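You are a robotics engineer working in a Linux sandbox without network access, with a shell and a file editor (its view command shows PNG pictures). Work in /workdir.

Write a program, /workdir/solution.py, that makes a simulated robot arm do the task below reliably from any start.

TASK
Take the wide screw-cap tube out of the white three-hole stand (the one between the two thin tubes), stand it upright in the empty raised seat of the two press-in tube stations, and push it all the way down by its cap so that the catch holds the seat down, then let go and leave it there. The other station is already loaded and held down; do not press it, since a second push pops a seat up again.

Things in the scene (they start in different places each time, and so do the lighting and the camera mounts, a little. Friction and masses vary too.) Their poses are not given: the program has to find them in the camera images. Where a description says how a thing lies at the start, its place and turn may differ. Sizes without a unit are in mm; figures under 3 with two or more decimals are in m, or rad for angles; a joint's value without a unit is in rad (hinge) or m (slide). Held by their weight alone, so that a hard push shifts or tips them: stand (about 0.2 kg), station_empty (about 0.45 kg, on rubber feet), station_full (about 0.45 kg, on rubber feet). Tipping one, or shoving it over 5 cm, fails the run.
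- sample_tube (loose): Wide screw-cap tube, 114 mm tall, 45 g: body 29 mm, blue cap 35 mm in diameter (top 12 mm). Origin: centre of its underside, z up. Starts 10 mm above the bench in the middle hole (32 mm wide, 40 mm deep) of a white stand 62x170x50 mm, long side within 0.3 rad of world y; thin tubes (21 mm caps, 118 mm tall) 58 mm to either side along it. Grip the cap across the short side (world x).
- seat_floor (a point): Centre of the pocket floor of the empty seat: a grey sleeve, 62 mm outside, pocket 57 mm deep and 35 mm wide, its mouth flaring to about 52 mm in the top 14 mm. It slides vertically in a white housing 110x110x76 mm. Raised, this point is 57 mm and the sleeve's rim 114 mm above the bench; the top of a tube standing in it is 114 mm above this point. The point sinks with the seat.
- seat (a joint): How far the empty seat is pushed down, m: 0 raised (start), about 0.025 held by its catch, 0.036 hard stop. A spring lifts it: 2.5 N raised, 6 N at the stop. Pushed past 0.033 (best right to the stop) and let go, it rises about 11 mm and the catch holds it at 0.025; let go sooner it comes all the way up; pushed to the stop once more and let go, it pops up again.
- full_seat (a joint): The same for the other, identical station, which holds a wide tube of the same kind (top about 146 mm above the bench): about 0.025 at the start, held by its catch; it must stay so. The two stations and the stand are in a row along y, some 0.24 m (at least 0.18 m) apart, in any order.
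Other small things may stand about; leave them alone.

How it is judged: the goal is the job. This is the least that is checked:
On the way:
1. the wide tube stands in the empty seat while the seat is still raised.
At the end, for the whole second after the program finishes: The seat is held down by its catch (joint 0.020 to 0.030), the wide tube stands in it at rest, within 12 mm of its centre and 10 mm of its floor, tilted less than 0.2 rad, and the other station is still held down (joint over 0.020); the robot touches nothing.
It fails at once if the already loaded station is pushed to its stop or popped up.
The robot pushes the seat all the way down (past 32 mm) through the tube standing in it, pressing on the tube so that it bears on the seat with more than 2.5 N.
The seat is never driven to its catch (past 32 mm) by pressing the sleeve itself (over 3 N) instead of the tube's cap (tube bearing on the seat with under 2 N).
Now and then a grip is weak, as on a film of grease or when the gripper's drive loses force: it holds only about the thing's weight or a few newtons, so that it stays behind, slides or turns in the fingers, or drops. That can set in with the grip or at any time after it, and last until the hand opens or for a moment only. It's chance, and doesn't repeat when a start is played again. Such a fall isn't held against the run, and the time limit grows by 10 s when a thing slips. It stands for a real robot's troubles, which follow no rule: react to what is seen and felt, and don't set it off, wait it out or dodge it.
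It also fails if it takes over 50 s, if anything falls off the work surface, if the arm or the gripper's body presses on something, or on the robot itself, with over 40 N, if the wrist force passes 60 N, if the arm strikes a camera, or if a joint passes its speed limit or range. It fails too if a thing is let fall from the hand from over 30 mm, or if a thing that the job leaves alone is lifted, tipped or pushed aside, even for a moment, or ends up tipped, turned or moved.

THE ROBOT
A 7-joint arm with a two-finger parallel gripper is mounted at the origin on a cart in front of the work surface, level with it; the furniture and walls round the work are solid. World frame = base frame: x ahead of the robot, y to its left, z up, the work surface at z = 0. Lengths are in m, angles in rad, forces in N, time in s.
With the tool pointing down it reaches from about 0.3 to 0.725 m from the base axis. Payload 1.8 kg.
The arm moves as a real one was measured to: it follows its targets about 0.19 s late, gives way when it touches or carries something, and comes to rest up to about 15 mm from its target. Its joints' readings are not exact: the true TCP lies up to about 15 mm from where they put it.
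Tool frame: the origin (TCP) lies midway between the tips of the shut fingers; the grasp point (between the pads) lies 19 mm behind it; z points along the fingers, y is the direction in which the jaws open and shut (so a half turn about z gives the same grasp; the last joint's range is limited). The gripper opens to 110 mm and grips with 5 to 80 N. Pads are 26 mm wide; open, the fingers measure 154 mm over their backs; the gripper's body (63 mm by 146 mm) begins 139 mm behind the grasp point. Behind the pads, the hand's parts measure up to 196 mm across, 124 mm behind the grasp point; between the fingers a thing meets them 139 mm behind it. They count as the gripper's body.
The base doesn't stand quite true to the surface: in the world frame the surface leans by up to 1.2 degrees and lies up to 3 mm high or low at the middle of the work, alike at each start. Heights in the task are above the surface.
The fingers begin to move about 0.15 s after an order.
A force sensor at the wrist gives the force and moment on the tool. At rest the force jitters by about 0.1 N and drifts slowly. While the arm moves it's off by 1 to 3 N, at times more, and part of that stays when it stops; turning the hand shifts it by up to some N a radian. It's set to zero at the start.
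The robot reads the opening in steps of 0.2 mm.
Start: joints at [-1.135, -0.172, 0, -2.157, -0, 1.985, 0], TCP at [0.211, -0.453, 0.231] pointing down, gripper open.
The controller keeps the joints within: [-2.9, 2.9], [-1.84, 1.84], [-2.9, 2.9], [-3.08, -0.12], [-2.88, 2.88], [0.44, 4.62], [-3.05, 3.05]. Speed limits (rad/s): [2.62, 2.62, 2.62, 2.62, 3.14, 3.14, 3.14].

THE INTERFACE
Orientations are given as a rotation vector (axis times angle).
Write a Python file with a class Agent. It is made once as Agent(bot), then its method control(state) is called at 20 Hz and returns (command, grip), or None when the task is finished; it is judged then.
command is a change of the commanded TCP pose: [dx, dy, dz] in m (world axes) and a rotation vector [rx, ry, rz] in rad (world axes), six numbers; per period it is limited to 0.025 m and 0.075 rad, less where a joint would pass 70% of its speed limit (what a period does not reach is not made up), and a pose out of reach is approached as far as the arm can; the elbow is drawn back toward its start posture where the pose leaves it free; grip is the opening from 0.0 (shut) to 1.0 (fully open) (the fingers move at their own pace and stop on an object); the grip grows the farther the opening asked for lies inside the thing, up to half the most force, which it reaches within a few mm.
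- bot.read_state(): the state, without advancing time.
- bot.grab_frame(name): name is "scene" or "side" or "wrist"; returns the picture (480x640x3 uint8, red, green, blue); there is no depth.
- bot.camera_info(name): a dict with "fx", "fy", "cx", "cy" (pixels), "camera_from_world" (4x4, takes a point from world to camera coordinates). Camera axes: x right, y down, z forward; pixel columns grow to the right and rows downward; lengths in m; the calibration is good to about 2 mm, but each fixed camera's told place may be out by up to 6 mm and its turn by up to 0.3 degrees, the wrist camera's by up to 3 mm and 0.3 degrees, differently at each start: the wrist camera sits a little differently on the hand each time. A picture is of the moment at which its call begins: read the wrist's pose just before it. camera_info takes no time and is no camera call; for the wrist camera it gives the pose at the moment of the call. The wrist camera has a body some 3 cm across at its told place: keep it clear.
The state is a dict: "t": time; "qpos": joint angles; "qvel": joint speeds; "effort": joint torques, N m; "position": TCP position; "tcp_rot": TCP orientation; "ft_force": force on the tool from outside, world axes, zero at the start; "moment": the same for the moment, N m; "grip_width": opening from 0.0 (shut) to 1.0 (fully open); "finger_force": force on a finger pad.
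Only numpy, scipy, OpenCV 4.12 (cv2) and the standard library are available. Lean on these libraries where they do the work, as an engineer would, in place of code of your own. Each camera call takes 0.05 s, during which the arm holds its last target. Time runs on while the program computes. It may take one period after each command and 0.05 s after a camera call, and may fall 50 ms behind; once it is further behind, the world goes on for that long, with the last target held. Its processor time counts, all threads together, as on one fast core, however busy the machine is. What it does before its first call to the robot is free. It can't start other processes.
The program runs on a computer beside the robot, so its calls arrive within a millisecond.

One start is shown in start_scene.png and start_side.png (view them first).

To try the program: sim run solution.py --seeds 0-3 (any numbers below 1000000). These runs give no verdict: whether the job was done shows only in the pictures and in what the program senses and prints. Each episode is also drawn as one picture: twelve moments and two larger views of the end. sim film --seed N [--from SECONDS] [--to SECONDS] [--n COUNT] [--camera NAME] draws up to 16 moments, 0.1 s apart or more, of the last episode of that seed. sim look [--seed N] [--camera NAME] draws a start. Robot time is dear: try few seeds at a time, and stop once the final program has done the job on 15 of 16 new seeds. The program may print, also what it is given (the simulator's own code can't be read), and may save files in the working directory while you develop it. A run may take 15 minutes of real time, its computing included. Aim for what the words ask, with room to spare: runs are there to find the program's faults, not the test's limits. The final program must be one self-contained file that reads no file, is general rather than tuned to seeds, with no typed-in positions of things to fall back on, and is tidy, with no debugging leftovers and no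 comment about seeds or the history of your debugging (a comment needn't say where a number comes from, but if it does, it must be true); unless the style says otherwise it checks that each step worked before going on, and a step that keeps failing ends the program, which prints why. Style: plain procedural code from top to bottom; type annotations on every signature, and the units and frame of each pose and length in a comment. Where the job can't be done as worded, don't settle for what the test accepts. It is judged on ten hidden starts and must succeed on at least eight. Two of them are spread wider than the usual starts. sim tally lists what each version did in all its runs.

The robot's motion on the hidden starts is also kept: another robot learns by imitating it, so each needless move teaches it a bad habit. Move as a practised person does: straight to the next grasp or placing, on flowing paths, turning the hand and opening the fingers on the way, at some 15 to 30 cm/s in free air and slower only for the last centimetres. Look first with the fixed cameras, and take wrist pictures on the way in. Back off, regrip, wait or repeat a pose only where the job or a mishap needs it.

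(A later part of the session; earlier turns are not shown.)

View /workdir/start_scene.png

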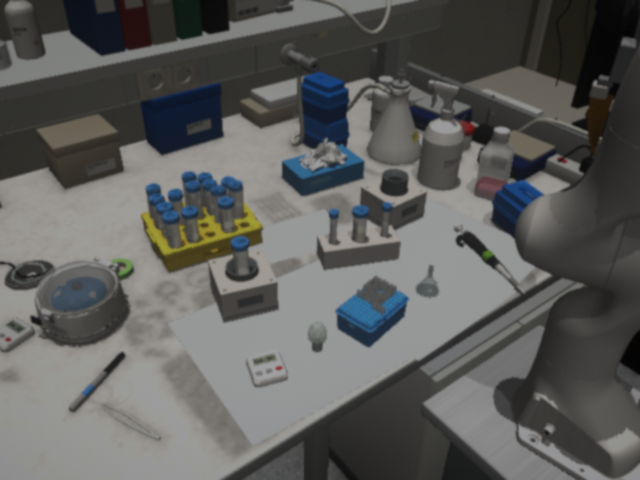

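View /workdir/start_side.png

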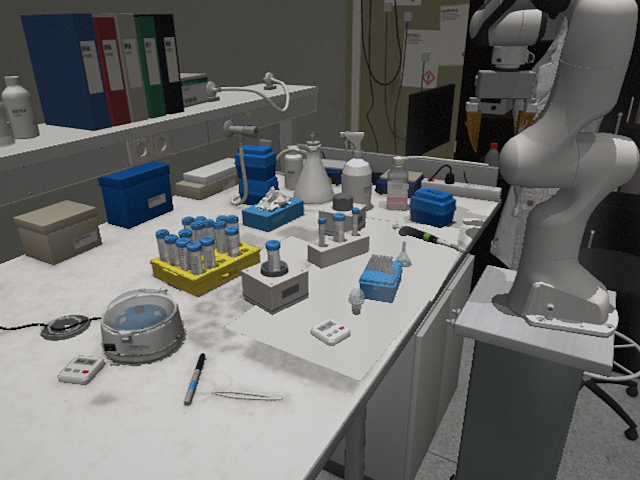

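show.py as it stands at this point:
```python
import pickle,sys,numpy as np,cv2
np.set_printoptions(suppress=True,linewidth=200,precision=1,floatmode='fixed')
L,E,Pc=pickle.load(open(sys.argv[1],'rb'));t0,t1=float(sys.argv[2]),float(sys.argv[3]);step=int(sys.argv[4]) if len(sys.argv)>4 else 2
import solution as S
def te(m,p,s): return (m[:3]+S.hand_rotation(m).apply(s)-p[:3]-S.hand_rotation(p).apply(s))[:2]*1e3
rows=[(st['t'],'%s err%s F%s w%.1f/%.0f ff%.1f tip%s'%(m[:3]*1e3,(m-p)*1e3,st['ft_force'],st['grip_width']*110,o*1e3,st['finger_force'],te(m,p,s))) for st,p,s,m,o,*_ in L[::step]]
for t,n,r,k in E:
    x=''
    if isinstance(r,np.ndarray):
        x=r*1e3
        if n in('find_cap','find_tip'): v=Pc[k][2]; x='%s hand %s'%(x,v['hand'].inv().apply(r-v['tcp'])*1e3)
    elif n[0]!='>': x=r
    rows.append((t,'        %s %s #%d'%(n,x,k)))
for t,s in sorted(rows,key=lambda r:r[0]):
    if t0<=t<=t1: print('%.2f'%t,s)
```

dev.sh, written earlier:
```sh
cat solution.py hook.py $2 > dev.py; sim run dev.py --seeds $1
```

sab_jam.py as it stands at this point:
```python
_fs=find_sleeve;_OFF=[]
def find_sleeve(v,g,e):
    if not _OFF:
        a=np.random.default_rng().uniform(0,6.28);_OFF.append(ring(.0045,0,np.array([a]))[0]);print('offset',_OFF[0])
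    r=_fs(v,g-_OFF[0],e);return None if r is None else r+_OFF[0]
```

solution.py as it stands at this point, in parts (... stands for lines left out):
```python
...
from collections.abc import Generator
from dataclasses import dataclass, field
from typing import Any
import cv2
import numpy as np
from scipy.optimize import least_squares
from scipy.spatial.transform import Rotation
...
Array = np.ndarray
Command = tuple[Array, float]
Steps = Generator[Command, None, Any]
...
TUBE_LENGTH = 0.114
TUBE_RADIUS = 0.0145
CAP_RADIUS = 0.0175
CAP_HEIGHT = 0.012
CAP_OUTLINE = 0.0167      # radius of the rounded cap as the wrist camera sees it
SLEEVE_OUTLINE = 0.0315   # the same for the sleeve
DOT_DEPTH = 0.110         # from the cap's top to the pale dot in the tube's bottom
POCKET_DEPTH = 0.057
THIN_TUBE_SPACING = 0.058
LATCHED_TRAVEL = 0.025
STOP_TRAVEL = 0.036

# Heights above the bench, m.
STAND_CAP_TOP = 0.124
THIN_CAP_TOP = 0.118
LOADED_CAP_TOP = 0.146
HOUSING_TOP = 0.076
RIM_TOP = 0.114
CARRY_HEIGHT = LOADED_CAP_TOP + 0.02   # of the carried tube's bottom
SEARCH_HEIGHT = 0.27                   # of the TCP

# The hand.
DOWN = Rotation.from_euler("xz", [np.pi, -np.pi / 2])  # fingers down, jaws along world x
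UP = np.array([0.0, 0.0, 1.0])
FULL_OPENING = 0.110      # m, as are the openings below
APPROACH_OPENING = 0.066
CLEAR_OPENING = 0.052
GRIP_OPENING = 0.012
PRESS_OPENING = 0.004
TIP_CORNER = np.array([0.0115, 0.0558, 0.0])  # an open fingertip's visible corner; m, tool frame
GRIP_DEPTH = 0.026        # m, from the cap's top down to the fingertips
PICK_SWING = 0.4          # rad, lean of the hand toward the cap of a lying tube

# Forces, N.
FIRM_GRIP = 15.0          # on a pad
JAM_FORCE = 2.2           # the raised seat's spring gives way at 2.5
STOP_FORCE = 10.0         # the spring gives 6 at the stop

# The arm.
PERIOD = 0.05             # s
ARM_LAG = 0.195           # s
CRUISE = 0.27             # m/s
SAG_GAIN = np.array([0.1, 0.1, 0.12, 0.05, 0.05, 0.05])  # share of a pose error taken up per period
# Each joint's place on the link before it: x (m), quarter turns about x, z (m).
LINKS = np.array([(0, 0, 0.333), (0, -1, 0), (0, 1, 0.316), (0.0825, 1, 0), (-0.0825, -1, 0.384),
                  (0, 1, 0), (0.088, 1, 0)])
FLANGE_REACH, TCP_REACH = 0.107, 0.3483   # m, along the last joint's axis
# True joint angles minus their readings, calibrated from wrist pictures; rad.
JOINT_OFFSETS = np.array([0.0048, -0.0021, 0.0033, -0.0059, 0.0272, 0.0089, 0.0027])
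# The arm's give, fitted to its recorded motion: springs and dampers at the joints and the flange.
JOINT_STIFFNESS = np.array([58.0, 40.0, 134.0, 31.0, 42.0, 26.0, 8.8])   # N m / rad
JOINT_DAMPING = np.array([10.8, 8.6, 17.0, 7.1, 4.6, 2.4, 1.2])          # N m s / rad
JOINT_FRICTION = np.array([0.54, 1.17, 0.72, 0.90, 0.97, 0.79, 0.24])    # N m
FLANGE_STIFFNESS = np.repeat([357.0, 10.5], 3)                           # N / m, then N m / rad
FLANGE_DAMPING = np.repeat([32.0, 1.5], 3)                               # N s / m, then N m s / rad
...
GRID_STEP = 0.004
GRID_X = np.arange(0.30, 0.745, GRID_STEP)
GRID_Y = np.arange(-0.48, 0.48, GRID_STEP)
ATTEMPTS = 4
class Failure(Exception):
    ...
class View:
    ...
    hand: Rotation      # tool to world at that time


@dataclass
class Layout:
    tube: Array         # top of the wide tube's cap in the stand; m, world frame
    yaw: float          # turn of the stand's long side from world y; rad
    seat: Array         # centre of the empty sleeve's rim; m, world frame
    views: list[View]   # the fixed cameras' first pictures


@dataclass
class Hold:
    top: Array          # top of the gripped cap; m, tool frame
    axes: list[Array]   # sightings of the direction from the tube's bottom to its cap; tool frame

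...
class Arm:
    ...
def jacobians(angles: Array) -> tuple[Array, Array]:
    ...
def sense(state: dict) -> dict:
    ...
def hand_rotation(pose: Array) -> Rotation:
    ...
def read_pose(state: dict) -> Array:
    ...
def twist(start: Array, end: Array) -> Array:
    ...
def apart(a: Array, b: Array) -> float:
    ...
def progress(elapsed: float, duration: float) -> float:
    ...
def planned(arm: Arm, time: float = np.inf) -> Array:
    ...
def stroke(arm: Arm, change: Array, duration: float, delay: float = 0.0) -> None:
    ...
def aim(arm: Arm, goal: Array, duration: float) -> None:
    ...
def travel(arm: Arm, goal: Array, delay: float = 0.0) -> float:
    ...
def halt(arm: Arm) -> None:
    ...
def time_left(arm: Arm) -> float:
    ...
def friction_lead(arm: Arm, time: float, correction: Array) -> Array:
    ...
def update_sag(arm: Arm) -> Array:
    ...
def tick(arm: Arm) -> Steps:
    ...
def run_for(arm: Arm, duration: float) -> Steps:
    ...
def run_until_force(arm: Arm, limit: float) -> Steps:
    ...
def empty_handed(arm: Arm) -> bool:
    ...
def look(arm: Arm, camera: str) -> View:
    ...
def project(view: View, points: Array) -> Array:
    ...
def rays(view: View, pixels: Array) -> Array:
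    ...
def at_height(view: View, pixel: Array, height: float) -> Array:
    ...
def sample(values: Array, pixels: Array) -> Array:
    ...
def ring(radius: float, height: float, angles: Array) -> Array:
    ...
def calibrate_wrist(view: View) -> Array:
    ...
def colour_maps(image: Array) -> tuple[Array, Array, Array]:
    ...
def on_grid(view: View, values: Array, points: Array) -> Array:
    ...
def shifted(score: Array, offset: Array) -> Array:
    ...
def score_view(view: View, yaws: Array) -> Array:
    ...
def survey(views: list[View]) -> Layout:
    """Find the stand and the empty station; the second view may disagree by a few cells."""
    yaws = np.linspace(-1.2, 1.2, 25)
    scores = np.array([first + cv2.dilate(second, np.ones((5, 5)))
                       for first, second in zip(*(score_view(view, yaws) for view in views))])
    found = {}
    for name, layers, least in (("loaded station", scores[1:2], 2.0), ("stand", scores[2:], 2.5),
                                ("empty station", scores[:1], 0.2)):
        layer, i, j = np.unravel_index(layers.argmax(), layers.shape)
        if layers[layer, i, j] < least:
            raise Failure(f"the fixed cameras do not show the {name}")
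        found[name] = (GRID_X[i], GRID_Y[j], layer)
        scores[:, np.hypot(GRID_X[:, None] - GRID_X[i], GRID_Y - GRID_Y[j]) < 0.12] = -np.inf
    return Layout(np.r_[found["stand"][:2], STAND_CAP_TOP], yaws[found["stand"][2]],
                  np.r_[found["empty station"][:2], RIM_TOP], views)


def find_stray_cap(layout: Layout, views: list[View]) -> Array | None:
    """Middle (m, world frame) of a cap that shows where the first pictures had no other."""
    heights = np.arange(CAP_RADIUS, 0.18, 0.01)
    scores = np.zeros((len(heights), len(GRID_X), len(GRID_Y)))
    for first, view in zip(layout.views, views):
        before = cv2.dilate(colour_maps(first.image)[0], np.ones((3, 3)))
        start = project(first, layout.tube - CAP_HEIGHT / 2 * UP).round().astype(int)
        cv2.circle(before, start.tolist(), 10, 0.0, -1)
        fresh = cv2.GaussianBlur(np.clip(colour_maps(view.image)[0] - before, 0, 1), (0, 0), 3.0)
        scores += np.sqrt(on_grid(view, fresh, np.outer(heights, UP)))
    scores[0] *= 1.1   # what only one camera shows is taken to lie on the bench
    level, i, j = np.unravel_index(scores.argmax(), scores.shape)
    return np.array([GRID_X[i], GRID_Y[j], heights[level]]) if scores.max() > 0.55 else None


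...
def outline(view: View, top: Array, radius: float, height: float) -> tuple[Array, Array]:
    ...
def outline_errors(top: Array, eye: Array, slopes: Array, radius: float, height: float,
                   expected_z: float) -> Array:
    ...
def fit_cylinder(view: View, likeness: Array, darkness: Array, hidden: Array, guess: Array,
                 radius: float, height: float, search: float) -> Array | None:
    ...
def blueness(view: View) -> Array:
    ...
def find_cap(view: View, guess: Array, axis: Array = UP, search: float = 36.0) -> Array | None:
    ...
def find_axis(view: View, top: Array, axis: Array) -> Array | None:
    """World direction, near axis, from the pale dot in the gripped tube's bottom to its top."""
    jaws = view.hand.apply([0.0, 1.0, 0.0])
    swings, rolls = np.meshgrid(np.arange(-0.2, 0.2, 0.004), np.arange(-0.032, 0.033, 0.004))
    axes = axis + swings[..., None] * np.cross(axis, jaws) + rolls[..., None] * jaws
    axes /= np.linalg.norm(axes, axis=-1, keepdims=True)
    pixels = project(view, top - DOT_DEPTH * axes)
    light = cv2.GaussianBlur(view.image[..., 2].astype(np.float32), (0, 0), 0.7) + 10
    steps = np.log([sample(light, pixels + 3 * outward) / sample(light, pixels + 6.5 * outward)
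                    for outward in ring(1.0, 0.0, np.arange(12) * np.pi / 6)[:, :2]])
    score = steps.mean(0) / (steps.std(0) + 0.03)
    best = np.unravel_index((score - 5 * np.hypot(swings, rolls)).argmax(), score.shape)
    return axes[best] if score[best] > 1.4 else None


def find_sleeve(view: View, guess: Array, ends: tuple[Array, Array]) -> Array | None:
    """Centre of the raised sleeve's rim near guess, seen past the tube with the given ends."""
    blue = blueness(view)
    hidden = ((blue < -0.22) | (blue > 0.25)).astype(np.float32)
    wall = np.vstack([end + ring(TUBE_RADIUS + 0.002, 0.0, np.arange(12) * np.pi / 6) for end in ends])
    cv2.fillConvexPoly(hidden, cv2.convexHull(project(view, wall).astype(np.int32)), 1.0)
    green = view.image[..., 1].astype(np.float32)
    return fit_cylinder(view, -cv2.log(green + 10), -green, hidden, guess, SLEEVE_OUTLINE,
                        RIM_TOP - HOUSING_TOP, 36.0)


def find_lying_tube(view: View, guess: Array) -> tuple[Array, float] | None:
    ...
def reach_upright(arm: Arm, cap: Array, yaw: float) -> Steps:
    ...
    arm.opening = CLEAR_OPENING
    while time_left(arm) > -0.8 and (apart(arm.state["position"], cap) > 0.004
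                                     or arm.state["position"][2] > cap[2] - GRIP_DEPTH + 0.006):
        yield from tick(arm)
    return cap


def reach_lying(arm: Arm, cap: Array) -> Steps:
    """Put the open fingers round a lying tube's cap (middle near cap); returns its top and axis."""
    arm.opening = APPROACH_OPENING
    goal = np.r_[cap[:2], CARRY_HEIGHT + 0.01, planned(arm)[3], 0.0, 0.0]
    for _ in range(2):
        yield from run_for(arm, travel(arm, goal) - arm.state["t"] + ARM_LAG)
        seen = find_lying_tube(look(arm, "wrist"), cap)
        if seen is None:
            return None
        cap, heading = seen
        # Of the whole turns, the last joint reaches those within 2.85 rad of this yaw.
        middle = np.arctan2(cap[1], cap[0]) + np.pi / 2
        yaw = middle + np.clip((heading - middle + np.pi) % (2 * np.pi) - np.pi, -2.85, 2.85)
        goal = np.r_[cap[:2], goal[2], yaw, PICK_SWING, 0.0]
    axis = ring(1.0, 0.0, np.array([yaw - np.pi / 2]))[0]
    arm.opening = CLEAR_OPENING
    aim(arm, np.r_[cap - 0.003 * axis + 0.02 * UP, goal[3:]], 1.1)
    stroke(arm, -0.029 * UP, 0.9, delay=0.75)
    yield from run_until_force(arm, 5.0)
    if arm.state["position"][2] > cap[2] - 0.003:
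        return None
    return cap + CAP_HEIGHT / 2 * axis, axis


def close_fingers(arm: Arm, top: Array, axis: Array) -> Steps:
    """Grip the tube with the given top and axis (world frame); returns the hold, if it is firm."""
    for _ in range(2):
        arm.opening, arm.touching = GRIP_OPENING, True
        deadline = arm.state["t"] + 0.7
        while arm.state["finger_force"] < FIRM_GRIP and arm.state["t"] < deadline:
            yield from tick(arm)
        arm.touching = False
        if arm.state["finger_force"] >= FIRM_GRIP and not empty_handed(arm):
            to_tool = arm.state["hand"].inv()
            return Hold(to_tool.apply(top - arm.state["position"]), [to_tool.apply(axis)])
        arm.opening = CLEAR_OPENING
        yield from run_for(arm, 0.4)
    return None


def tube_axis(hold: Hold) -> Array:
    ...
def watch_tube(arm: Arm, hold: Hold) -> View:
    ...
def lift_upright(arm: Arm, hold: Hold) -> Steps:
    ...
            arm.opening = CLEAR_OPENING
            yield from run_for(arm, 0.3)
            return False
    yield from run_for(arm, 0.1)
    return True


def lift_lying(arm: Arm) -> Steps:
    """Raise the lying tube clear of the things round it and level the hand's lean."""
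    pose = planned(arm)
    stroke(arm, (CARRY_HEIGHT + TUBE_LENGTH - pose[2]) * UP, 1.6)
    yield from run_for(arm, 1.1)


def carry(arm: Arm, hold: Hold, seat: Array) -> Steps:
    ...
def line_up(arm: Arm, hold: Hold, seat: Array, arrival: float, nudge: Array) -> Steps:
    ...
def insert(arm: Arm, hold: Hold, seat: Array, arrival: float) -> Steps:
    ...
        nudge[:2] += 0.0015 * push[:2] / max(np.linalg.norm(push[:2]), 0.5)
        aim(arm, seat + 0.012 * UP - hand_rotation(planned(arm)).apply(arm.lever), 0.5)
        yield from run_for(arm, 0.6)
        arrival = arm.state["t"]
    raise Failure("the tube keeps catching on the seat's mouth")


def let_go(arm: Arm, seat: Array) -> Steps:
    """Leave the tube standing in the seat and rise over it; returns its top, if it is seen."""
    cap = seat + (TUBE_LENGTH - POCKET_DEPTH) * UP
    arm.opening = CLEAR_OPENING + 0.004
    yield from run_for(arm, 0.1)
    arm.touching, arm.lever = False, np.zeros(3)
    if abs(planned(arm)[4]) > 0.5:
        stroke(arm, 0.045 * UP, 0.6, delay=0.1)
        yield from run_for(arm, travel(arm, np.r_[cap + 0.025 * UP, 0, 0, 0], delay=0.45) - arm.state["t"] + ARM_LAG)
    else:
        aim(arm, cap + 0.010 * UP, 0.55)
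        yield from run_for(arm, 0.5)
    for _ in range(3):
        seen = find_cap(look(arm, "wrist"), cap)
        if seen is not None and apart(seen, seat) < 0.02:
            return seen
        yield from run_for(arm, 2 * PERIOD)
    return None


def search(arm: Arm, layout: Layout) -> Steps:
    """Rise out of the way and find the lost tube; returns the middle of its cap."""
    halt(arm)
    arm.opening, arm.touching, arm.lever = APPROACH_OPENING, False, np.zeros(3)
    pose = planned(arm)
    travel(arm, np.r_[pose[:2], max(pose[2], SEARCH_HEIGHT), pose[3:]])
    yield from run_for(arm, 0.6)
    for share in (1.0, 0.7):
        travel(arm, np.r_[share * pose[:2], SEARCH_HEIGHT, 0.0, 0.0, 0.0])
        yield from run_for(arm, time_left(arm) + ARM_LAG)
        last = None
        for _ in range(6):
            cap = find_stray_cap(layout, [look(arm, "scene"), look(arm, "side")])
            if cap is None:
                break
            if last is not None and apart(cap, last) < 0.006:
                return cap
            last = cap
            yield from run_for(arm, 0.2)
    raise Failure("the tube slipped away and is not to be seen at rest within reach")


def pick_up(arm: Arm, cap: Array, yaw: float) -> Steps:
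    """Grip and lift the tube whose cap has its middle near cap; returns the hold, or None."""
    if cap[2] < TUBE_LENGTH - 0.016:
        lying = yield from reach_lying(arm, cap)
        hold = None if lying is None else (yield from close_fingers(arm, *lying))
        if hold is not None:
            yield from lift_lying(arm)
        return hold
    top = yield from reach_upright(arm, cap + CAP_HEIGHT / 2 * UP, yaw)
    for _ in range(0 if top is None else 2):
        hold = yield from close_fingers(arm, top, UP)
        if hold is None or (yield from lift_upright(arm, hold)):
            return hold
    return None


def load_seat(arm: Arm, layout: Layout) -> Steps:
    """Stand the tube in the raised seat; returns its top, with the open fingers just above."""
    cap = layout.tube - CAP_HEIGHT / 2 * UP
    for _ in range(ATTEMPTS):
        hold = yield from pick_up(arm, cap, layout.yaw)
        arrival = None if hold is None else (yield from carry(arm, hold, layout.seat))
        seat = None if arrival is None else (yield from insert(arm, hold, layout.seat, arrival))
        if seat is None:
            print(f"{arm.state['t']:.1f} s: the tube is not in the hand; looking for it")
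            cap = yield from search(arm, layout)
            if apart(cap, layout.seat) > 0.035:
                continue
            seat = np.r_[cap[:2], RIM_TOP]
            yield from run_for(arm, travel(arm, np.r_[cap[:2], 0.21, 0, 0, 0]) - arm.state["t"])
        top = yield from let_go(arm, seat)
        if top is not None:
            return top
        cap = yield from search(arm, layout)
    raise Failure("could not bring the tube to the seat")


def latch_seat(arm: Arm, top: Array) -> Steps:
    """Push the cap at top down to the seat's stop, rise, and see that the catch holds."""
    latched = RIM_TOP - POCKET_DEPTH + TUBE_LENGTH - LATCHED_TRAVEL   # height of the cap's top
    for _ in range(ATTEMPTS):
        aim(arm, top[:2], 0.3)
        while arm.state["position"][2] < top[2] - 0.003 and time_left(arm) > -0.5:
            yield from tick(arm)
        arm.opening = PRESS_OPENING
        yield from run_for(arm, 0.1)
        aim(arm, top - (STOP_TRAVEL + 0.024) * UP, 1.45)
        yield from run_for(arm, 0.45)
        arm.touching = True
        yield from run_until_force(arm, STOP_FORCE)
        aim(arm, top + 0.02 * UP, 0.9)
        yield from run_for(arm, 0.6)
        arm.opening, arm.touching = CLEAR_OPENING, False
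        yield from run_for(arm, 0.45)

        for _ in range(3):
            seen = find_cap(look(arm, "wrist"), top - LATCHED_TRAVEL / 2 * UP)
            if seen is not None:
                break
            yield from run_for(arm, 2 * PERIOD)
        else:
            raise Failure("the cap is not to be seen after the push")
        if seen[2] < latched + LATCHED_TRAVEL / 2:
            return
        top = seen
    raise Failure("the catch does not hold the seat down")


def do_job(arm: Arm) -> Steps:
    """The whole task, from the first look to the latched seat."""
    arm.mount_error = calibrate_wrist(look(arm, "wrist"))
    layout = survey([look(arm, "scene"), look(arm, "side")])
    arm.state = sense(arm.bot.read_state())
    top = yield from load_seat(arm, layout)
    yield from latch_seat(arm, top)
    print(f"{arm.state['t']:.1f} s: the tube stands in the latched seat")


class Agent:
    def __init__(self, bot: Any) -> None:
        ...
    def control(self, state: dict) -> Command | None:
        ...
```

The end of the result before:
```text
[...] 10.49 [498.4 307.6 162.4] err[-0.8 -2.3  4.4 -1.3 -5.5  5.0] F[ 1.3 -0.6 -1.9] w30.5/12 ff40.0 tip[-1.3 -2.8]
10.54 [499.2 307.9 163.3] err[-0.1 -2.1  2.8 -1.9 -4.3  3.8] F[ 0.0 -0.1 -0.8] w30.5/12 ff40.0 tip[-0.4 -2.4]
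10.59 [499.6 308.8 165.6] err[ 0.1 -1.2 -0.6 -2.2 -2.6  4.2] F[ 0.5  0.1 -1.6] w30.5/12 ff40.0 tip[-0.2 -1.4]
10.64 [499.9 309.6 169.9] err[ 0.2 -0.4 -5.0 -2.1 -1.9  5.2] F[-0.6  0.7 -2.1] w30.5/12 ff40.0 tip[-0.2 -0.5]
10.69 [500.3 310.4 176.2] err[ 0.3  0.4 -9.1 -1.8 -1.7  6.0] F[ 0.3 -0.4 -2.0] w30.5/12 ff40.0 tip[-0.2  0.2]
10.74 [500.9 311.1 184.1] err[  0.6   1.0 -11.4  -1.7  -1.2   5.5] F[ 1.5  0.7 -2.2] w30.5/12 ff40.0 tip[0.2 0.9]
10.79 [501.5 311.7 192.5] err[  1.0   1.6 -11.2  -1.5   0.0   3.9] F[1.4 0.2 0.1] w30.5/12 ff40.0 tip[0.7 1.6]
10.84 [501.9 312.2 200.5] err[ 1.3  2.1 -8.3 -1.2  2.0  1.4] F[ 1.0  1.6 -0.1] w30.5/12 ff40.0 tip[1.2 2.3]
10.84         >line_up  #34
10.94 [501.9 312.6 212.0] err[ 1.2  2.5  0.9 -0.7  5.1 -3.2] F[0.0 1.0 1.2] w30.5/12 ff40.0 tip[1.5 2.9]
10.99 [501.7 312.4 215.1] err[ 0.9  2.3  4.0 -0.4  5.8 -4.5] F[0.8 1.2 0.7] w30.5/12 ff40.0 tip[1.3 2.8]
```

```bash
cd /workdir; python3 show.py runs/1273276254.pkl 11.5 19 6 | grep -v None| cut -c1-130|awk 'NR<45';  python3 show.py runs/1301873852.pkl 12.3 13.6 2| cut -c1-130; python3 - <<'E'
import pickle,numpy as np,cv2,solution as S
np.set_printoptions(suppress=True,precision=2)
L,E,Pc=pickle.load(open('runs/1273276254.pkl','rb'))
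for l in L[170:400:15]: print('%.1f'%l[0]['t'],l[0]['qpos'],l[3][3:])
print([e for e in E if e[1]=='survey'])
ims=[Pc[k][2]['image'] for k in (23,24,-1)]
v=S.View(**Pc[-1][2]);print(S.project(v,[e for e in E if e[1]=='survey'][0][2]['seat']))
L,E,Pc=pickle.load(open('runs/1301873852.pkl','rb'));ims+=[Pc[k][2]['image'] for k in (24,25)]
L,E,Pc=pickle.load(open('runs/1271717416.pkl','rb'));ims+=[Pc[k][2]['image'] for k in (23,21,22,0)]
cv2.imwrite('pics/v.png',np.vstack([np.hstack(ims[i:i+3]) for i in (0,3,6)])[...,::-1])
E
```

View /workdir/pics/v.png

```text
11.70 [679.3  62.4 186.0] err[-27.1   3.5  10.0 -44.0 -44.0 -43.5] F[-0.1 -0.3  1.8] w65.9/66 ff0.0 tip[-27.1   3.5]
11.80         find_lying_tube (array([0.7, 0.1, 0.0]), 1.06) #24
11.80         >run_until_force  #24
12.05 [680.3  64.7 170.7] err[-26.0   5.8  -5.2 -21.4 -31.7 -53.7] F[ 0.1 -0.2  1.1] w54.2/52 ff0.0 tip[-26.0   5.8]
12.35 [685.1  55.7 147.0] err[-20.4  -3.3  -0.5 -18.0 -43.1 -34.2] F[ 1.3 -1.3  1.6] w51.9/52 ff0.0 tip[-20.4  -3.3]
12.65 [692.4  59.5  83.0] err[-11.5   0.2  -1.3 -14.2 -32.6 -26.7] F[-1.5 -1.0  0.6] w51.9/52 ff0.0 tip[-11.5   0.2]
12.95 [692.3  60.6  28.8] err[-10.3   1.0  -9.2 -12.0 -19.7 -18.5] F[-0.5  1.1 -0.9] w51.9/52 ff0.0 tip[-10.3   1.0]
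13.25 [692.9  59.0  18.9] err[ -9.6  -0.5  -0.6  -8.8 -22.3 -15.7] F[-0.2 -0.5  1.1] w51.9/52 ff0.0 tip[-9.6 -0.5]
13.55 [692.3  58.7   9.5] err[-10.2  -0.9   0.8  -6.5 -22.4 -10.9] F[-0.3 -0.1  0.5] w51.9/52 ff0.0 tip[-10.2  -0.9]
13.65         >close_fingers  #24
13.85 [691.3  59.1   7.3] err[-11.2  -0.5  -1.2  -4.2 -20.9  -8.4] F[ 0.0  0.2 -0.3] w43.0/12 ff0.0 tip[-11.2  -0.5]
13.90         >lift_lying  #24
14.15 [690.9  59.1   8.7] err[-11.7  -0.4   0.0  -3.0 -20.3  -7.7] F[-0.2  0.0 -0.7] w30.3/12 ff40.0 tip[-11.7  -0.4]
14.45 [693.3  61.2  31.9] err[ -9.2   1.6  -8.1  -0.9 -23.0 -22.8] F[ 0.4  0.8 -1.7] w30.3/12 ff40.0 tip[-9.2  1.6]
14.75 [688.5  59.9 106.4] err[-14.1   0.4  -3.6   2.3 -36.7 -24.5] F[-0.4 -0.3 -1.1] w30.3/12 ff40.0 tip[-14.1   0.4]
15.00         >carry  #24
15.05 [675.3  61.2 179.0] err[-27.3   1.7  -1.8   5.7 -48.7 -25.2] F[ 1.6 -0.0  0.1] w30.3/12 ff40.0 tip[-27.3   1.7]
15.35 [663.0  58.9 237.9] err[-38.6   0.1 -12.5   5.7 -58.8 -26.1] F[ 0.7 -0.9  0.5] w30.3/12 ff40.0 tip[-38.6   0.1]
15.65 [674.4  46.1 280.2] err[-13.4  -1.6   2.8  28.0  20.9  -7.0] F[-0.1  0.0 -0.3] w30.3/12 ff40.0 tip[-13.4  -1.6]
15.95 [716.2  36.3 299.2] err[47.6  4.1 24.8 22.0 84.1 31.7] F[-0.1  1.6 -1.2] w30.3/12 ff40.0 tip[47.6  4.1]
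16.25 [771.1  32.1 315.2] err[121.7  15.4  43.9  10.7 103.1  25.6] F[ 0.2  0.0 -1.3] w30.3/12 ff40.0 tip[121.7  15.4]
16.55 [776.8  28.3 327.8] err[146.5  27.1  59.7  -0.4 138.8  89.7] F[-0.5  1.2  0.1] w30.3/12 ff40.0 tip[146.5  27.1]
16.65         >insert  #24
16.65         >line_up  #24
16.70         find_cap [779.4  27.0 348.2] hand [ 12.6  -0.1 -14.7] #25
16.85         find_cap [772.8  29.7 344.3] hand [ 12.6  -0.1 -14.9] #26
16.95 [762.1  24.3 318.9] err[157.2  43.6  55.0  15.3 181.2 166.0] F[0.6 2.1 0.3] w30.3/12 ff39.9 tip[145.8  56.7]
17.00         find_cap [763.6  26.9 338.1] hand [ 12.6  -0.1 -14.8] #27
17.15         find_cap [753.6  20.6 330.0] hand [ 12.6  -0.1 -14.8] #28
17.30         find_cap [744.9  17.2 317.6] hand [ 12.6  -0.1 -14.8] #29
17.40 [740.2  10.1 290.1] err[144.7  38.5  28.6  28.0 103.1 237.9] F[ 0.2  0.5 -1.9] w30.3/12 ff39.9 tip[134.8  46.3]
17.45         find_cap [741.3  17.7 308.0] hand [ 12.6  -0.1 -14.8] #30
17.60         find_cap [739.3  18.0 309.5] hand [ 12.6  -0.1 -14.8] #31
17.75         find_cap [737.3  19.6 313.1] hand [ 12.6  -0.1 -14.8] #32
17.85 [734.3  14.7 295.5] err[138.8  43.1  34.0  13.0  66.2 233.1] F[-0.2  0.1 -0.0] w30.3/12 ff39.9 tip[130.4  47.8]
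17.90         find_cap [735.2  23.0 313.1] hand [ 12.6  -0.1 -14.8] #33
18.05         find_cap [733.4  26.8 310.3] hand [ 12.6  -0.1 -14.8] #34
18.20         find_cap [732.0  29.8 306.6] hand [ 12.6  -0.1 -14.8] #35
18.30 [730.0  23.5 285.8] err[134.5  51.9  24.3  26.0  54.0 249.1] F[ 0.0  0.1 -0.1] w30.3/12 ff39.9 tip[125.9  55.4]
18.35         find_cap [730.9  32.0 303.3] hand [ 12.6  -0.1 -14.8] #36
18.50         find_cap [729.9  33.8 301.1] hand [ 12.6  -0.1 -14.8] #37
18.65         find_cap [729.0  35.4 299.8] hand [ 12.6  -0.1 -14.8] #38
18.75 [727.2  28.3 281.3] err[131.7  56.7  19.8  38.2  44.4 263.1] F[-0.4  0.1  0.3] w30.3/12 ff39.9 tip[122.9  59.1]
18.80         find_cap [728.2  37.0 298.7] hand [ 12.6  -0.1 -14.8] #39
12.37         find_lying_tube (array([0.7, 0.1, 0.0]), 1.28) #25
12.37         >run_until_force  #25
12.42 [672.5  63.0 160.7] err[-51.4   3.9 -15.3 -19.6 -51.3 -56.1] F[-0.3  0.0  0.6] w65.9/52 ff0.0 tip[-51.4   3.9]
12.52 [672.7  63.4 160.4] err[-51.2   4.3 -15.6 -15.4 -51.8 -57.6] F[-0.3 -0.1  0.1] w65.9/52 ff0.0 tip[-51.2   4.3]
12.62 [673.9  63.6 161.6] err[-50.0   4.4 -14.2 -12.4 -55.9 -60.1] F[-0.7 -0.1  0.6] w54.2/52 ff0.0 tip[-50.0   4.4]
12.72 [676.0  62.5 161.3] err[-47.8   3.3 -11.7 -10.7 -62.8 -59.2] F[0.1 0.5 1.2] w52.2/52 ff0.0 tip[-47.8   3.3]
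12.82 [678.4  60.1 156.0] err[-45.1   0.9  -7.8 -10.2 -68.7 -52.1] F[-0.4  0.6  1.2] w52.1/52 ff0.0 tip[-45.1   0.9]
12.92 [681.3  59.0 143.6] err[-41.6  -0.2  -4.0  -9.7 -71.1 -45.5] F[-0.4 -0.6  0.5] w51.9/52 ff0.0 tip[-41.6  -0.2]
13.02 [684.4  59.2 124.4] err[-37.8   0.1  -2.6  -9.1 -69.9 -39.9] F[-0.1  0.1  2.1] w51.9/52 ff0.0 tip[-37.8   0.1]
13.12 [686.9  59.9 100.9] err[-34.5   0.7  -4.7  -8.7 -66.0 -34.9] F[-2.2  0.2  1.3] w51.9/52 ff0.0 tip[-34.5   0.7]
13.22 [688.6  60.2  76.4] err[-32.1   1.1  -8.0  -8.3 -61.3 -30.7] F[-0.1  0.5  2.3] w51.9/52 ff0.0 tip[-32.1   1.1]
13.27         >search  #25
13.32 [691.3  60.9  70.4] err[-28.0   1.8  27.5  -8.0 -66.5 -31.6] F[ 1.6 -0.3 17.0] w51.9/66 ff6.6 tip[-28.0   1.8]
13.42 [692.0  59.4  70.3] err[-27.3   0.3  27.4  -8.6 -69.8 -27.6] F[ 1.2  1.0 19.0] w51.9/66 ff9.6 tip[-27.3   0.3]
13.52 [692.0  64.5  71.3] err[-27.2   5.4  28.2  -3.4 -67.8 -36.6] F[ 1.1  4.1 16.5] w63.7/66 ff7.8 tip[-27.2   5.4]
9.7 [ 0.03  0.55  0.04 -1.33 -0.04  1.86  1.64] [0.   0.01 0.  ]
10.4 [ 0.02  0.61  0.04 -1.22 -0.02  1.82  1.53] [0.1  0.03 0.  ]
11.2 [-0.1   0.89  0.16 -0.8   0.06  1.43  0.86] [0.73 0.32 0.04]
12.0 [-0.1   1.03  0.23 -0.51  0.02  1.25  0.6 ] [ 1.04  0.37 -0.06]
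12.8 [-0.09  1.19  0.23 -0.51 -0.03  1.38  0.56] [ 1.05  0.37 -0.02]
13.5 [-0.08  1.26  0.21 -0.51 -0.03  1.43  0.54] [ 1.05  0.38 -0.01]
14.2 [-0.08  1.26  0.2  -0.5  -0.02  1.42  0.54] [ 1.06  0.38 -0.01]
15.0 [-0.08  1.06  0.21 -0.45 -0.01  1.21  0.57] [ 1.07  0.35 -0.02]
15.8 [-0.02  1.01  0.2  -0.2  -0.11  1.08  0.69] [0.95 0.15 0.01]
16.5 [ 0.22  1.05  0.11 -0.17 -0.59  1.32  1.1 ] [ 0.6  -0.44  0.08]
17.6 [ 0.46  1.32  0.02 -0.16 -1.18  1.17  1.55] [ 0.34 -1.12  0.24]
18.7 [ 0.48  1.35  0.15 -0.16 -1.33  1.13  1.58] [ 0.35 -1.15  0.26]
19.8 [ 0.49  1.36  0.23 -0.16 -1.41  1.12  1.58] [ 0.38 -1.16  0.29]
20.9 [ 0.49  1.37  0.27 -0.16 -1.47  1.11  1.58] [ 0.41 -1.17  0.32]
22.1 [ 0.49  1.38  0.3  -0.16 -1.5   1.1   1.58] [ 0.42 -1.18  0.33]
[(0.15, 'survey', {'tube': array([0.59, 0.24, 0.12]), 'yaw': np.float64(-0.10000000000000009), 'seat': array([ 0.59, -0.02,  0.11])}, 2)]
[447.32 387.  ]
```

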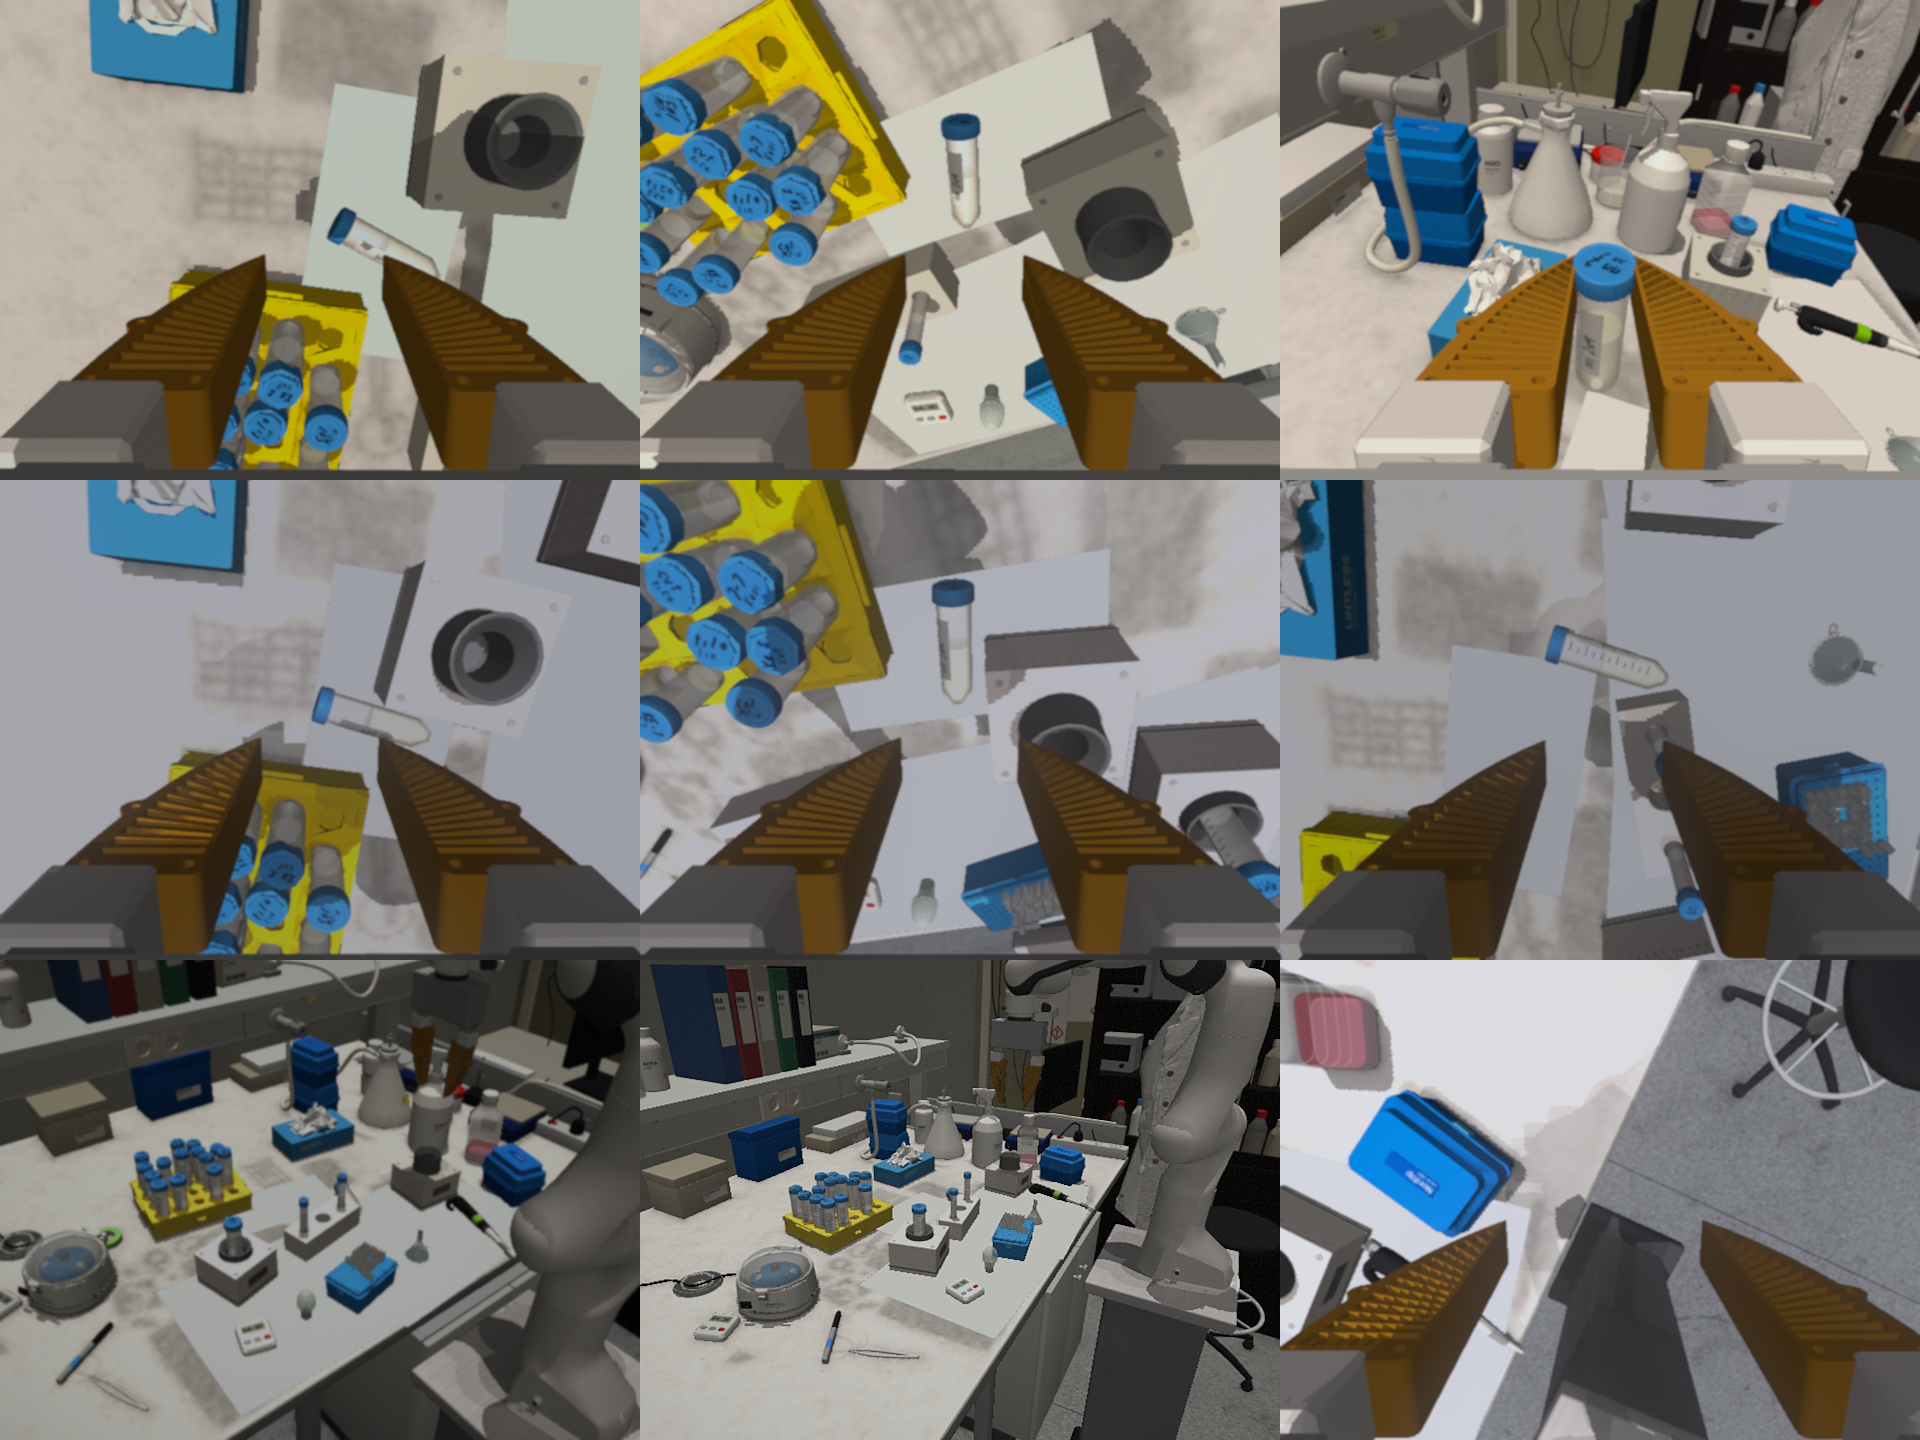

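```bash
cd /workdir; python3 - <<'E'
s=open('solution.py').read()
def rep(a,b):
    global s
    assert s.count(a)==1,a
    s=s.replace(a,b)
def repb(a,b,new):
    global s
    i=s.index(a);j=s.index(b);s=s[:i]+new+s[j:]
rep("""    seat: Array         # centre of the empty sleeve's rim; m, world frame
""","""    seat: Array         # centre of the empty sleeve's rim; m, world frame
    loaded: Array       # top of the cap in the other station; m, world frame
""")
rep('''np.r_[found["empty station"][:2], RIM_TOP], views)''','''np.r_[found["empty station"][:2], RIM_TOP],
                  np.r_[found["loaded station"][:2], LOADED_CAP_TOP], views)''')
rep("Find the stand and the empty station;","Find the stand and the stations;")
rep("PICK_SWING = 0.4          # rad, lean of the hand toward the cap of a lying tube\n","PICK_SWING = 0.4          # rad, most that the hand leans toward the cap of a lying tube\n")
rep("CRUISE = 0.27             # m/s\n","CRUISE = 0.27             # m/s\nWRIST_REACH = 0.745       # m from the base axis, short of a straight elbow\n")
rep("SEARCH_HEIGHT = 0.27 ","SEARCH_HEIGHT = 0.25 ")
rep("    heights = np.arange(CAP_RADIUS, 0.18, 0.01)\n","""    # The tube lies on the bench, or stands on it, in the stand or in the seat.
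    heights = np.r_[CAP_RADIUS, np.array([TUBE_LENGTH, STAND_CAP_TOP, SEATED_CAP_TOP]) - CAP_HEIGHT / 2]
""")
rep("RIM_TOP = 0.114\n","RIM_TOP = 0.114\nSEATED_CAP_TOP = RIM_TOP - POCKET_DEPTH + TUBE_LENGTH\n")
rep("scores[0] *= 1.1 ","scores[0] *= 1.2 ")
rep("(steps.std(0) + 0.03)","(steps.std(0) + 0.02)")
rep("score[best] > 1.4","score[best] > 1.3")
rep('''def find_sleeve(view: View, guess: Array, ends: tuple[Array, Array]) -> Array | None:
    """Centre of the raised sleeve's rim near guess, seen past the tube with the given ends."""''','''def find_sleeve(view: View, guess: Array, ends: Array | None = None) -> Array | None:
    """Centre of the raised sleeve's rim near guess, seen past a tube with the given two ends."""''')
rep('''    wall = np.vstack([end + ring(TUBE_RADIUS + 0.002, 0.0, np.arange(12) * np.pi / 6) for end in ends])
    cv2.fillConvexPoly(hidden, cv2.convexHull(project(view, wall).astype(np.int32)), 1.0)
''','''    if ends is not None:
        wall = np.vstack([end + ring(TUBE_RADIUS + 0.002, 0.0, np.arange(12) * np.pi / 6) for end in ends])
        cv2.fillConvexPoly(hidden, cv2.convexHull(project(view, wall).astype(np.int32)), 1.0)
''')
repb("def reach_lying(","def close_fingers(",'''def reach_lying(arm: Arm, cap: Array) -> Steps:
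    """Put the open fingers round a lying tube's cap (middle near cap); returns its top and axis."""
    arm.opening = APPROACH_OPENING
    goal = np.r_[cap[:2], CARRY_HEIGHT, planned(arm)[3], 0.0, 0.0]
    for _ in range(2):
        room = WRIST_REACH - np.linalg.norm(cap[:2])
        if room < 0:
            raise Failure("the tube has rolled out of reach")
        yield from run_for(arm, travel(arm, goal) - arm.state["t"] + ARM_LAG)
        seen = find_lying_tube(look(arm, "wrist"), cap)
        if seen is None:
            return None
        cap, heading = seen
        # At this yaw the cap points away from the base and the last joint is in mid-range.
        outward = np.arctan2(cap[1], cap[0]) + np.pi / 2
        turn = np.clip((heading - outward + np.pi) % (2 * np.pi) - np.pi, -2.8, 2.8)
        swing = min(PICK_SWING, room / (TCP_REACH * max(np.cos(turn) + 0.1, 0.1)))
        goal = np.r_[cap[:2], CARRY_HEIGHT, outward + turn, swing, 0.0]

    axis = ring(1.0, (CAP_RADIUS - TUBE_RADIUS) / TUBE_LENGTH, goal[3:4] - np.pi / 2)[0]
    arm.opening = 2 * CAP_RADIUS + 0.013
    aim(arm, goal[:2] - 0.003 * axis[:2], 0.5)
    aim(arm, np.r_[planned(arm)[:2], cap[2] - 0.009, goal[3:]], 2.0)
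    yield from run_until_force(arm, 5.0)
    if arm.state["position"][2] > cap[2] - 0.003:
        aim(arm, goal, 1.0)
        yield from run_for(arm, 1.0)
        raise Failure("there is no room for the fingers beside the dropped tube")
    return cap + CAP_HEIGHT / 2 * axis, axis


''')
repb("def lift_lying(","def let_go(",'''def leaning(arm: Arm) -> bool:
    """Whether the plan ends with the hand leaning far over, as it does with a tube picked up lying."""
    return planned(arm)[4] < -2 * PICK_SWING


def carry(arm: Arm, hold: Hold, layout: Layout) -> Steps:
    """Set off for the seat, turning the tube upright; returns the arrival time, or None on a drop."""
    axis = tube_axis(hold)
    goal = np.r_[layout.seat[:2], CARRY_HEIGHT, 0.0, 0.0, 0.0]
    if axis[0] > -axis[2]:
        # The hand has to lean: back toward the base, on the side away from the loaded station.
        side = 0.7 if layout.loaded[1] < layout.seat[1] else np.pi - 0.7
        goal[3:5] = np.arctan2(goal[1], goal[0]) + side, -np.arctan2(axis[0], -axis[2])
    goal[:3] -= hand_rotation(goal).apply(hold.top - TUBE_LENGTH * axis)
    arrival = travel(arm, goal)
    while arm.state["t"] < arrival - 0.6:
        watch_tube(arm, hold)
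        yield from run_for(arm, min(4 * PERIOD, arrival - 0.6 - arm.state["t"]))
        if empty_handed(arm):
            return None
    return arrival


def line_up(arm: Arm, hold: Hold, seat: Array, arrival: float) -> Steps:
    """Steer the tube's bottom down into the seat's mouth; returns the rim's centre, or None on a drop."""
    # A leaning hand cannot see the sleeve; search has then measured it from above.
    sightings, stage = [seat, seat] if leaning(arm) else [], 0
    while not empty_handed(arm):
        view = watch_tube(arm, hold)
        ends = view.tcp + view.hand.apply([hold.top, arm.lever])
        seen = None if leaning(arm) else find_sleeve(view, seat, ends)
        if seen is not None and apart(seen, seat) < 0.035:
            sightings.append(seen)
            seat = np.median(sightings[-3:], axis=0)
        mouth = seat - hand_rotation(planned(arm)).apply(arm.lever)   # TCP with the bottom at the rim
        aim(arm, mouth[:2], 0.3)
        height, miss = ends[1, 2] - seat[2], apart(ends[1], seat)
        if stage == 0 and len(sightings) >= 2 and arm.state["t"] > arrival - 0.2:
            aim(arm, mouth + 0.002 * UP, 1.15)
            stage = 1
        elif stage == 1 and time_left(arm) < 0.5 and miss < (0.004 if height > 0.012 else 0.002):
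            aim(arm, mouth - POCKET_DEPTH * UP, 1.3)
            stage = 2
        elif stage == 2 and height < 0.008:
            return seat
        if arm.state["t"] > arrival + 5.0:
            raise Failure("could not line the tube up with the seat")
        yield from run_for(arm, 2 * PERIOD)
    return None


def feel_for_pocket(arm: Arm, free: float) -> Steps:
    """Slide the caught tube in a spiral until the upward force falls back to free (N)."""
    centre, forces = planned(arm)[:2], []
    for angle in np.arange(1, 22) * np.pi / 4:
        aim(arm, centre + min(0.002 + 0.0004 * angle, 0.008) * np.array([np.cos(angle), np.sin(angle)]), 0.5)
        for _ in range(5):
            yield from tick(arm)
            forces.append(arm.state["ft_force"][2])
            if len(forces) >= 3 and np.mean(forces[-3:]) < free + JAM_FORCE / 2:
                halt(arm)
                aim(arm, planned(arm, arm.state["t"])[:2], 0.2)
                return True
    return False


def insert(arm: Arm, seat: Array) -> Steps:
    """Finish lowering the tube onto the pocket's floor, without pushing the seat down."""
    forces = [arm.state["ft_force"][2]]
    for _ in range(ATTEMPTS):
        while time_left(arm) > -0.1:
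            yield from tick(arm)
            forces.append(arm.state["ft_force"][2])
            depth = seat[2] - (arm.state["position"] + arm.state["hand"].apply(arm.lever))[2]
            arm.touching = depth > POCKET_DEPTH - 0.012
            if np.mean(forces[-3:]) > np.mean(forces[:3]) + JAM_FORCE and not arm.touching:
                break
        else:
            return

        # Caught on the mouth: going on would latch the seat with the tube not in it.
        floor = planned(arm)[2]
        halt(arm)
        arm.touching = True
        stroke(arm, 0.005 * UP, 0.3)
        if not (yield from feel_for_pocket(arm, np.mean(forces[:3]))):
            break
        stroke(arm, (floor - planned(arm)[2]) * UP, 1.0)
        forces.extend([forces[0]] * 3)
    raise Failure("the tube keeps catching on the seat's mouth")


''')
rep("    if abs(planned(arm)[4]) > 0.5:","    if leaning(arm):")
rep("cap = seat + (TUBE_LENGTH - POCKET_DEPTH) * UP","cap = seat + (SEATED_CAP_TOP - RIM_TOP) * UP")
repb("def search(","def latch_seat(",'''def search(arm: Arm, layout: Layout) -> Steps:
    """Measure the seat from above and find the lost tube; returns the middle of its cap."""
    print(f"{arm.state['t']:.1f} s: the tube is not in the hand; looking for it")
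    halt(arm)
    arm.opening, arm.touching, arm.lever = APPROACH_OPENING, False, np.zeros(3)
    rise = SEARCH_HEIGHT - planned(arm)[2]
    stroke(arm, rise * UP, 0.45 + abs(rise) / CRUISE)
    yield from run_for(arm, abs(rise) / CRUISE + 0.2)
    for share in (1.0, 0.65):
        arrival = travel(arm, np.r_[share * layout.seat[:2], SEARCH_HEIGHT, 0.0, 0.0, 0.0])
        yield from run_for(arm, arrival - arm.state["t"] + ARM_LAG)
        seen = find_sleeve(look(arm, "wrist"), layout.seat) if share == 1.0 else None
        if seen is not None and apart(seen, layout.seat) < 0.035:
            layout.seat = seen
        last = None
        for _ in range(6):
            cap = find_stray_cap(layout, [look(arm, "scene"), look(arm, "side")])
            if cap is None:
                break
            if last is not None and apart(cap, last) < 0.006:
                return cap
            last = cap
            yield from run_for(arm, 0.2)
    raise Failure("the tube slipped away and is not to be seen at rest within reach")


def pick_up(arm: Arm, cap: Array, yaw: float) -> Steps:
    """Grip and lift the tube whose cap has its middle near cap; returns the hold, or None."""
    if cap[2] < TUBE_LENGTH / 2:
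        lying = yield from reach_lying(arm, cap)
        hold = None if lying is None else (yield from close_fingers(arm, *lying))
        if hold is not None:
            stroke(arm, (CARRY_HEIGHT + 0.04 - cap[2]) * UP, 1.3)
            yield from run_for(arm, 1.0)
        return hold
    top = yield from reach_upright(arm, cap + CAP_HEIGHT / 2 * UP, yaw)
    if top is None:
        return None
    for _ in range(2):
        hold = yield from close_fingers(arm, top, UP)
        if hold is None or (yield from lift_upright(arm, hold)):
            return hold
    return None


def load_seat(arm: Arm, layout: Layout) -> Steps:
    """Stand the tube in the raised seat; returns its top, with the open fingers just above."""
    cap = layout.tube - CAP_HEIGHT / 2 * UP
    for _ in range(ATTEMPTS):
        if apart(cap, layout.seat) < 0.035:
            seat = layout.seat   # it has slipped into the seat
        else:
            hold = yield from pick_up(arm, cap, layout.yaw)
            arrival = None if hold is None else (yield from carry(arm, hold, layout))
            seat = None if arrival is None else (yield from line_up(arm, hold, layout.seat, arrival))
            if seat is not None:
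                layout.seat = seat
                yield from insert(arm, seat)
        top = None if seat is None else (yield from let_go(arm, seat))
        if top is not None:
            return top
        cap = yield from search(arm, layout)
    raise Failure("could not bring the tube to the seat")


''')
rep("    latched = RIM_TOP - POCKET_DEPTH + TUBE_LENGTH - LATCHED_TRAVEL   # height of the cap's top\n","")
rep("if seen[2] < latched + LATCHED_TRAVEL / 2:","if seen[2] < seat[2] + SEATED_CAP_TOP - RIM_TOP - LATCHED_TRAVEL / 2:")
rep('''def latch_seat(arm: Arm, top: Array) -> Steps:
    """Push the cap at top down to the seat's stop, rise, and see that the catch holds."""''','''def latch_seat(arm: Arm, top: Array, seat: Array) -> Steps:
    """Push the cap at top down to the stop and see that it stays low against seat, the raised rim."""''')
rep("latch_seat(arm, top)","latch_seat(arm, top, layout.seat)")
rep("                aim(arm, planned(arm, arm.state[\"t\"])[:2], 0.2)\n","                aim(arm, arm.state[\"position\"][:2], 0.2)\n")
open('solution.py','w').write(s)
E
sed -i 's/def find_sleeve(v,g,e)/def find_sleeve(v,g,e=None)/' sab_jam.py; sed -i "s/'>insert'/'>line_up'/" summ.py
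python3 - <<'E'
import sys;sys.path.insert(0,'/workdir')
import pickle,numpy as np,solution as S
np.set_printoptions(suppress=True,precision=3)
for f,ax in(('1138080341',None),('1301873852',None),('1273276254',np.array([.93,0,-.37]))):
    L,E,Pc=pickle.load(open('/workdir/runs/%s.pkl'%f,'rb'));o=[]
    for t,n,r,k in E:
        if n=='find_axis' and (ax is None)==(t<12):
            v=S.View(**Pc[k][2]);top=[e[2] for e in E if e[1]=='find_cap' and e[3]==k][0]
            a=S.find_axis(v,top,S.UP if ax is None else v.hand.apply(ax));o.append(None if a is None else v.hand.inv().apply(a).round(3).tolist())
    print(f,o[:14])
E
sh dev.sh 14 sab_jam.py | python3 summ.py;  sh dev.sh 16-17 sab_drop.py | python3 summ.py
```

```text
1138080341 [[-0.004, -0.009, -1.0], [-0.006, -0.007, -1.0], [-0.004, -0.001, -1.0], [-0.002, -0.003, -1.0], [-0.005, -0.003, -1.0], [-0.001, -0.004, -1.0], [-0.003, -0.003, -1.0], [-0.0, -0.002, -1.0], [-0.006, -0.007, -1.0], [-0.003, -0.008, -1.0], [-0.004, -0.008, -1.0], [-0.003, -0.007, -1.0], [-0.002, -0.007, -1.0], [-0.002, -0.006, -1.0]]
1301873852 [None, None, None, None, None, None, None, [0.032, 0.002, -0.999]]
1273276254 [None, None, [0.915, 0.032, -0.403], [0.916, 0.032, -0.399], [0.921, 0.032, -0.388], [0.923, 0.032, -0.384], [0.923, 0.032, -0.384], [0.923, 0.032, -0.384], [0.924, 0.032, -0.381], [0.924, 0.032, -0.381], [0.924, 0.032, -0.381], [0.924, 0.032, -0.381], [0.924, 0.032, -0.381], [0.924, 0.032, -0.381]]
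seed 14: ran 14.33 s 0.08 s of it while the program computed
   {wrist_N: 3.45 joint_speed: 0.32}
    offset [-0.00326299 -0.00309885  0.        ]
    Stopped: the tube keeps catching on the seats mouth
    runs/1468282944.pkl t=13.0 [0.2 reach_upright 3.9 close_fingers 4.1 lift_upright 4.9 carry 5.7 line_up 7.4 insert 7.8 feel_for_pocket]
      cap [ -1.1   0.3 -29.0] [ -0.8  -0.2 -29.5] lever [-0.4 -1.3 84.5] ff 23.3..40.2 miss ['sleeve', 'sleeve']
      mouth [-4.3 -2.9] [-1.4 -2.1] Fz -1.1..3.6 end z -26.6 Fend 2.1 caps
1 run
seed 16: ran 22.67 s 0.37 s of it while the program computed
   {wrist_N: 2.47 joint_speed: 0.25}
    6.6 s: the tube is not in the hand; looking for it
    9.8 s: the tube is not in the hand; looking for it
    14.2 s: the tube is not in the hand; looking for it
    18.6 s: the tube is not in the hand; looking for it
    Stopped: could not bring the tube to the seat
    runs/1536360644.pkl t=21.1 [0.2 reach_upright 3.9 close_fingers 4.1 lift_upright 4.9 carry 5.8 line_up 6.6 search 8.1 reach_lying 9.8 search 12.4 reach_lying 14.2 search 16.9 reach_lying 18.6 search]
      cap [  0.6  -0.2 -29.6] [  0.6  -0.2 -29.6] lever [ 1.3  0.4 84.4] ff 40.0..40.0 miss ['sleeve', 'cap', 'sleeve', 'lying_tube', 'lying_tube', 'lying_tube']
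seed 17: ran 27.83 s 0.28 s of it while the program computed
   {wrist_N: 2.24 joint_speed: 0.3}
    7.4 s: the tube is not in the hand; looking for it
    11.5 s: the tube is not in the hand; looking for it
    17.3 s: the tube is not in the hand; looking for it
    23.1 s: the tube is not in the hand; looking for it
    Stopped: could not bring the tube to the seat
    runs/1520889195.pkl t=26.3 [0.2 reach_upright 4.6 close_fingers 4.9 lift_upright 5.7 carry 6.5 line_up 7.4 search 9.0 reach_lying 11.5 search 14.8 reach_lying 17.3 search 20.6 reach_lying 23.1 search]
      cap [ -0.8   0.1 -35.3] [ -1.0   0.0 -35.1] lever [-1.4  0.6 78.9] ff 39.9..39.9 miss ['cap', 'lying_tube', 'lying_tube', 'lying_tube']
2 run
```

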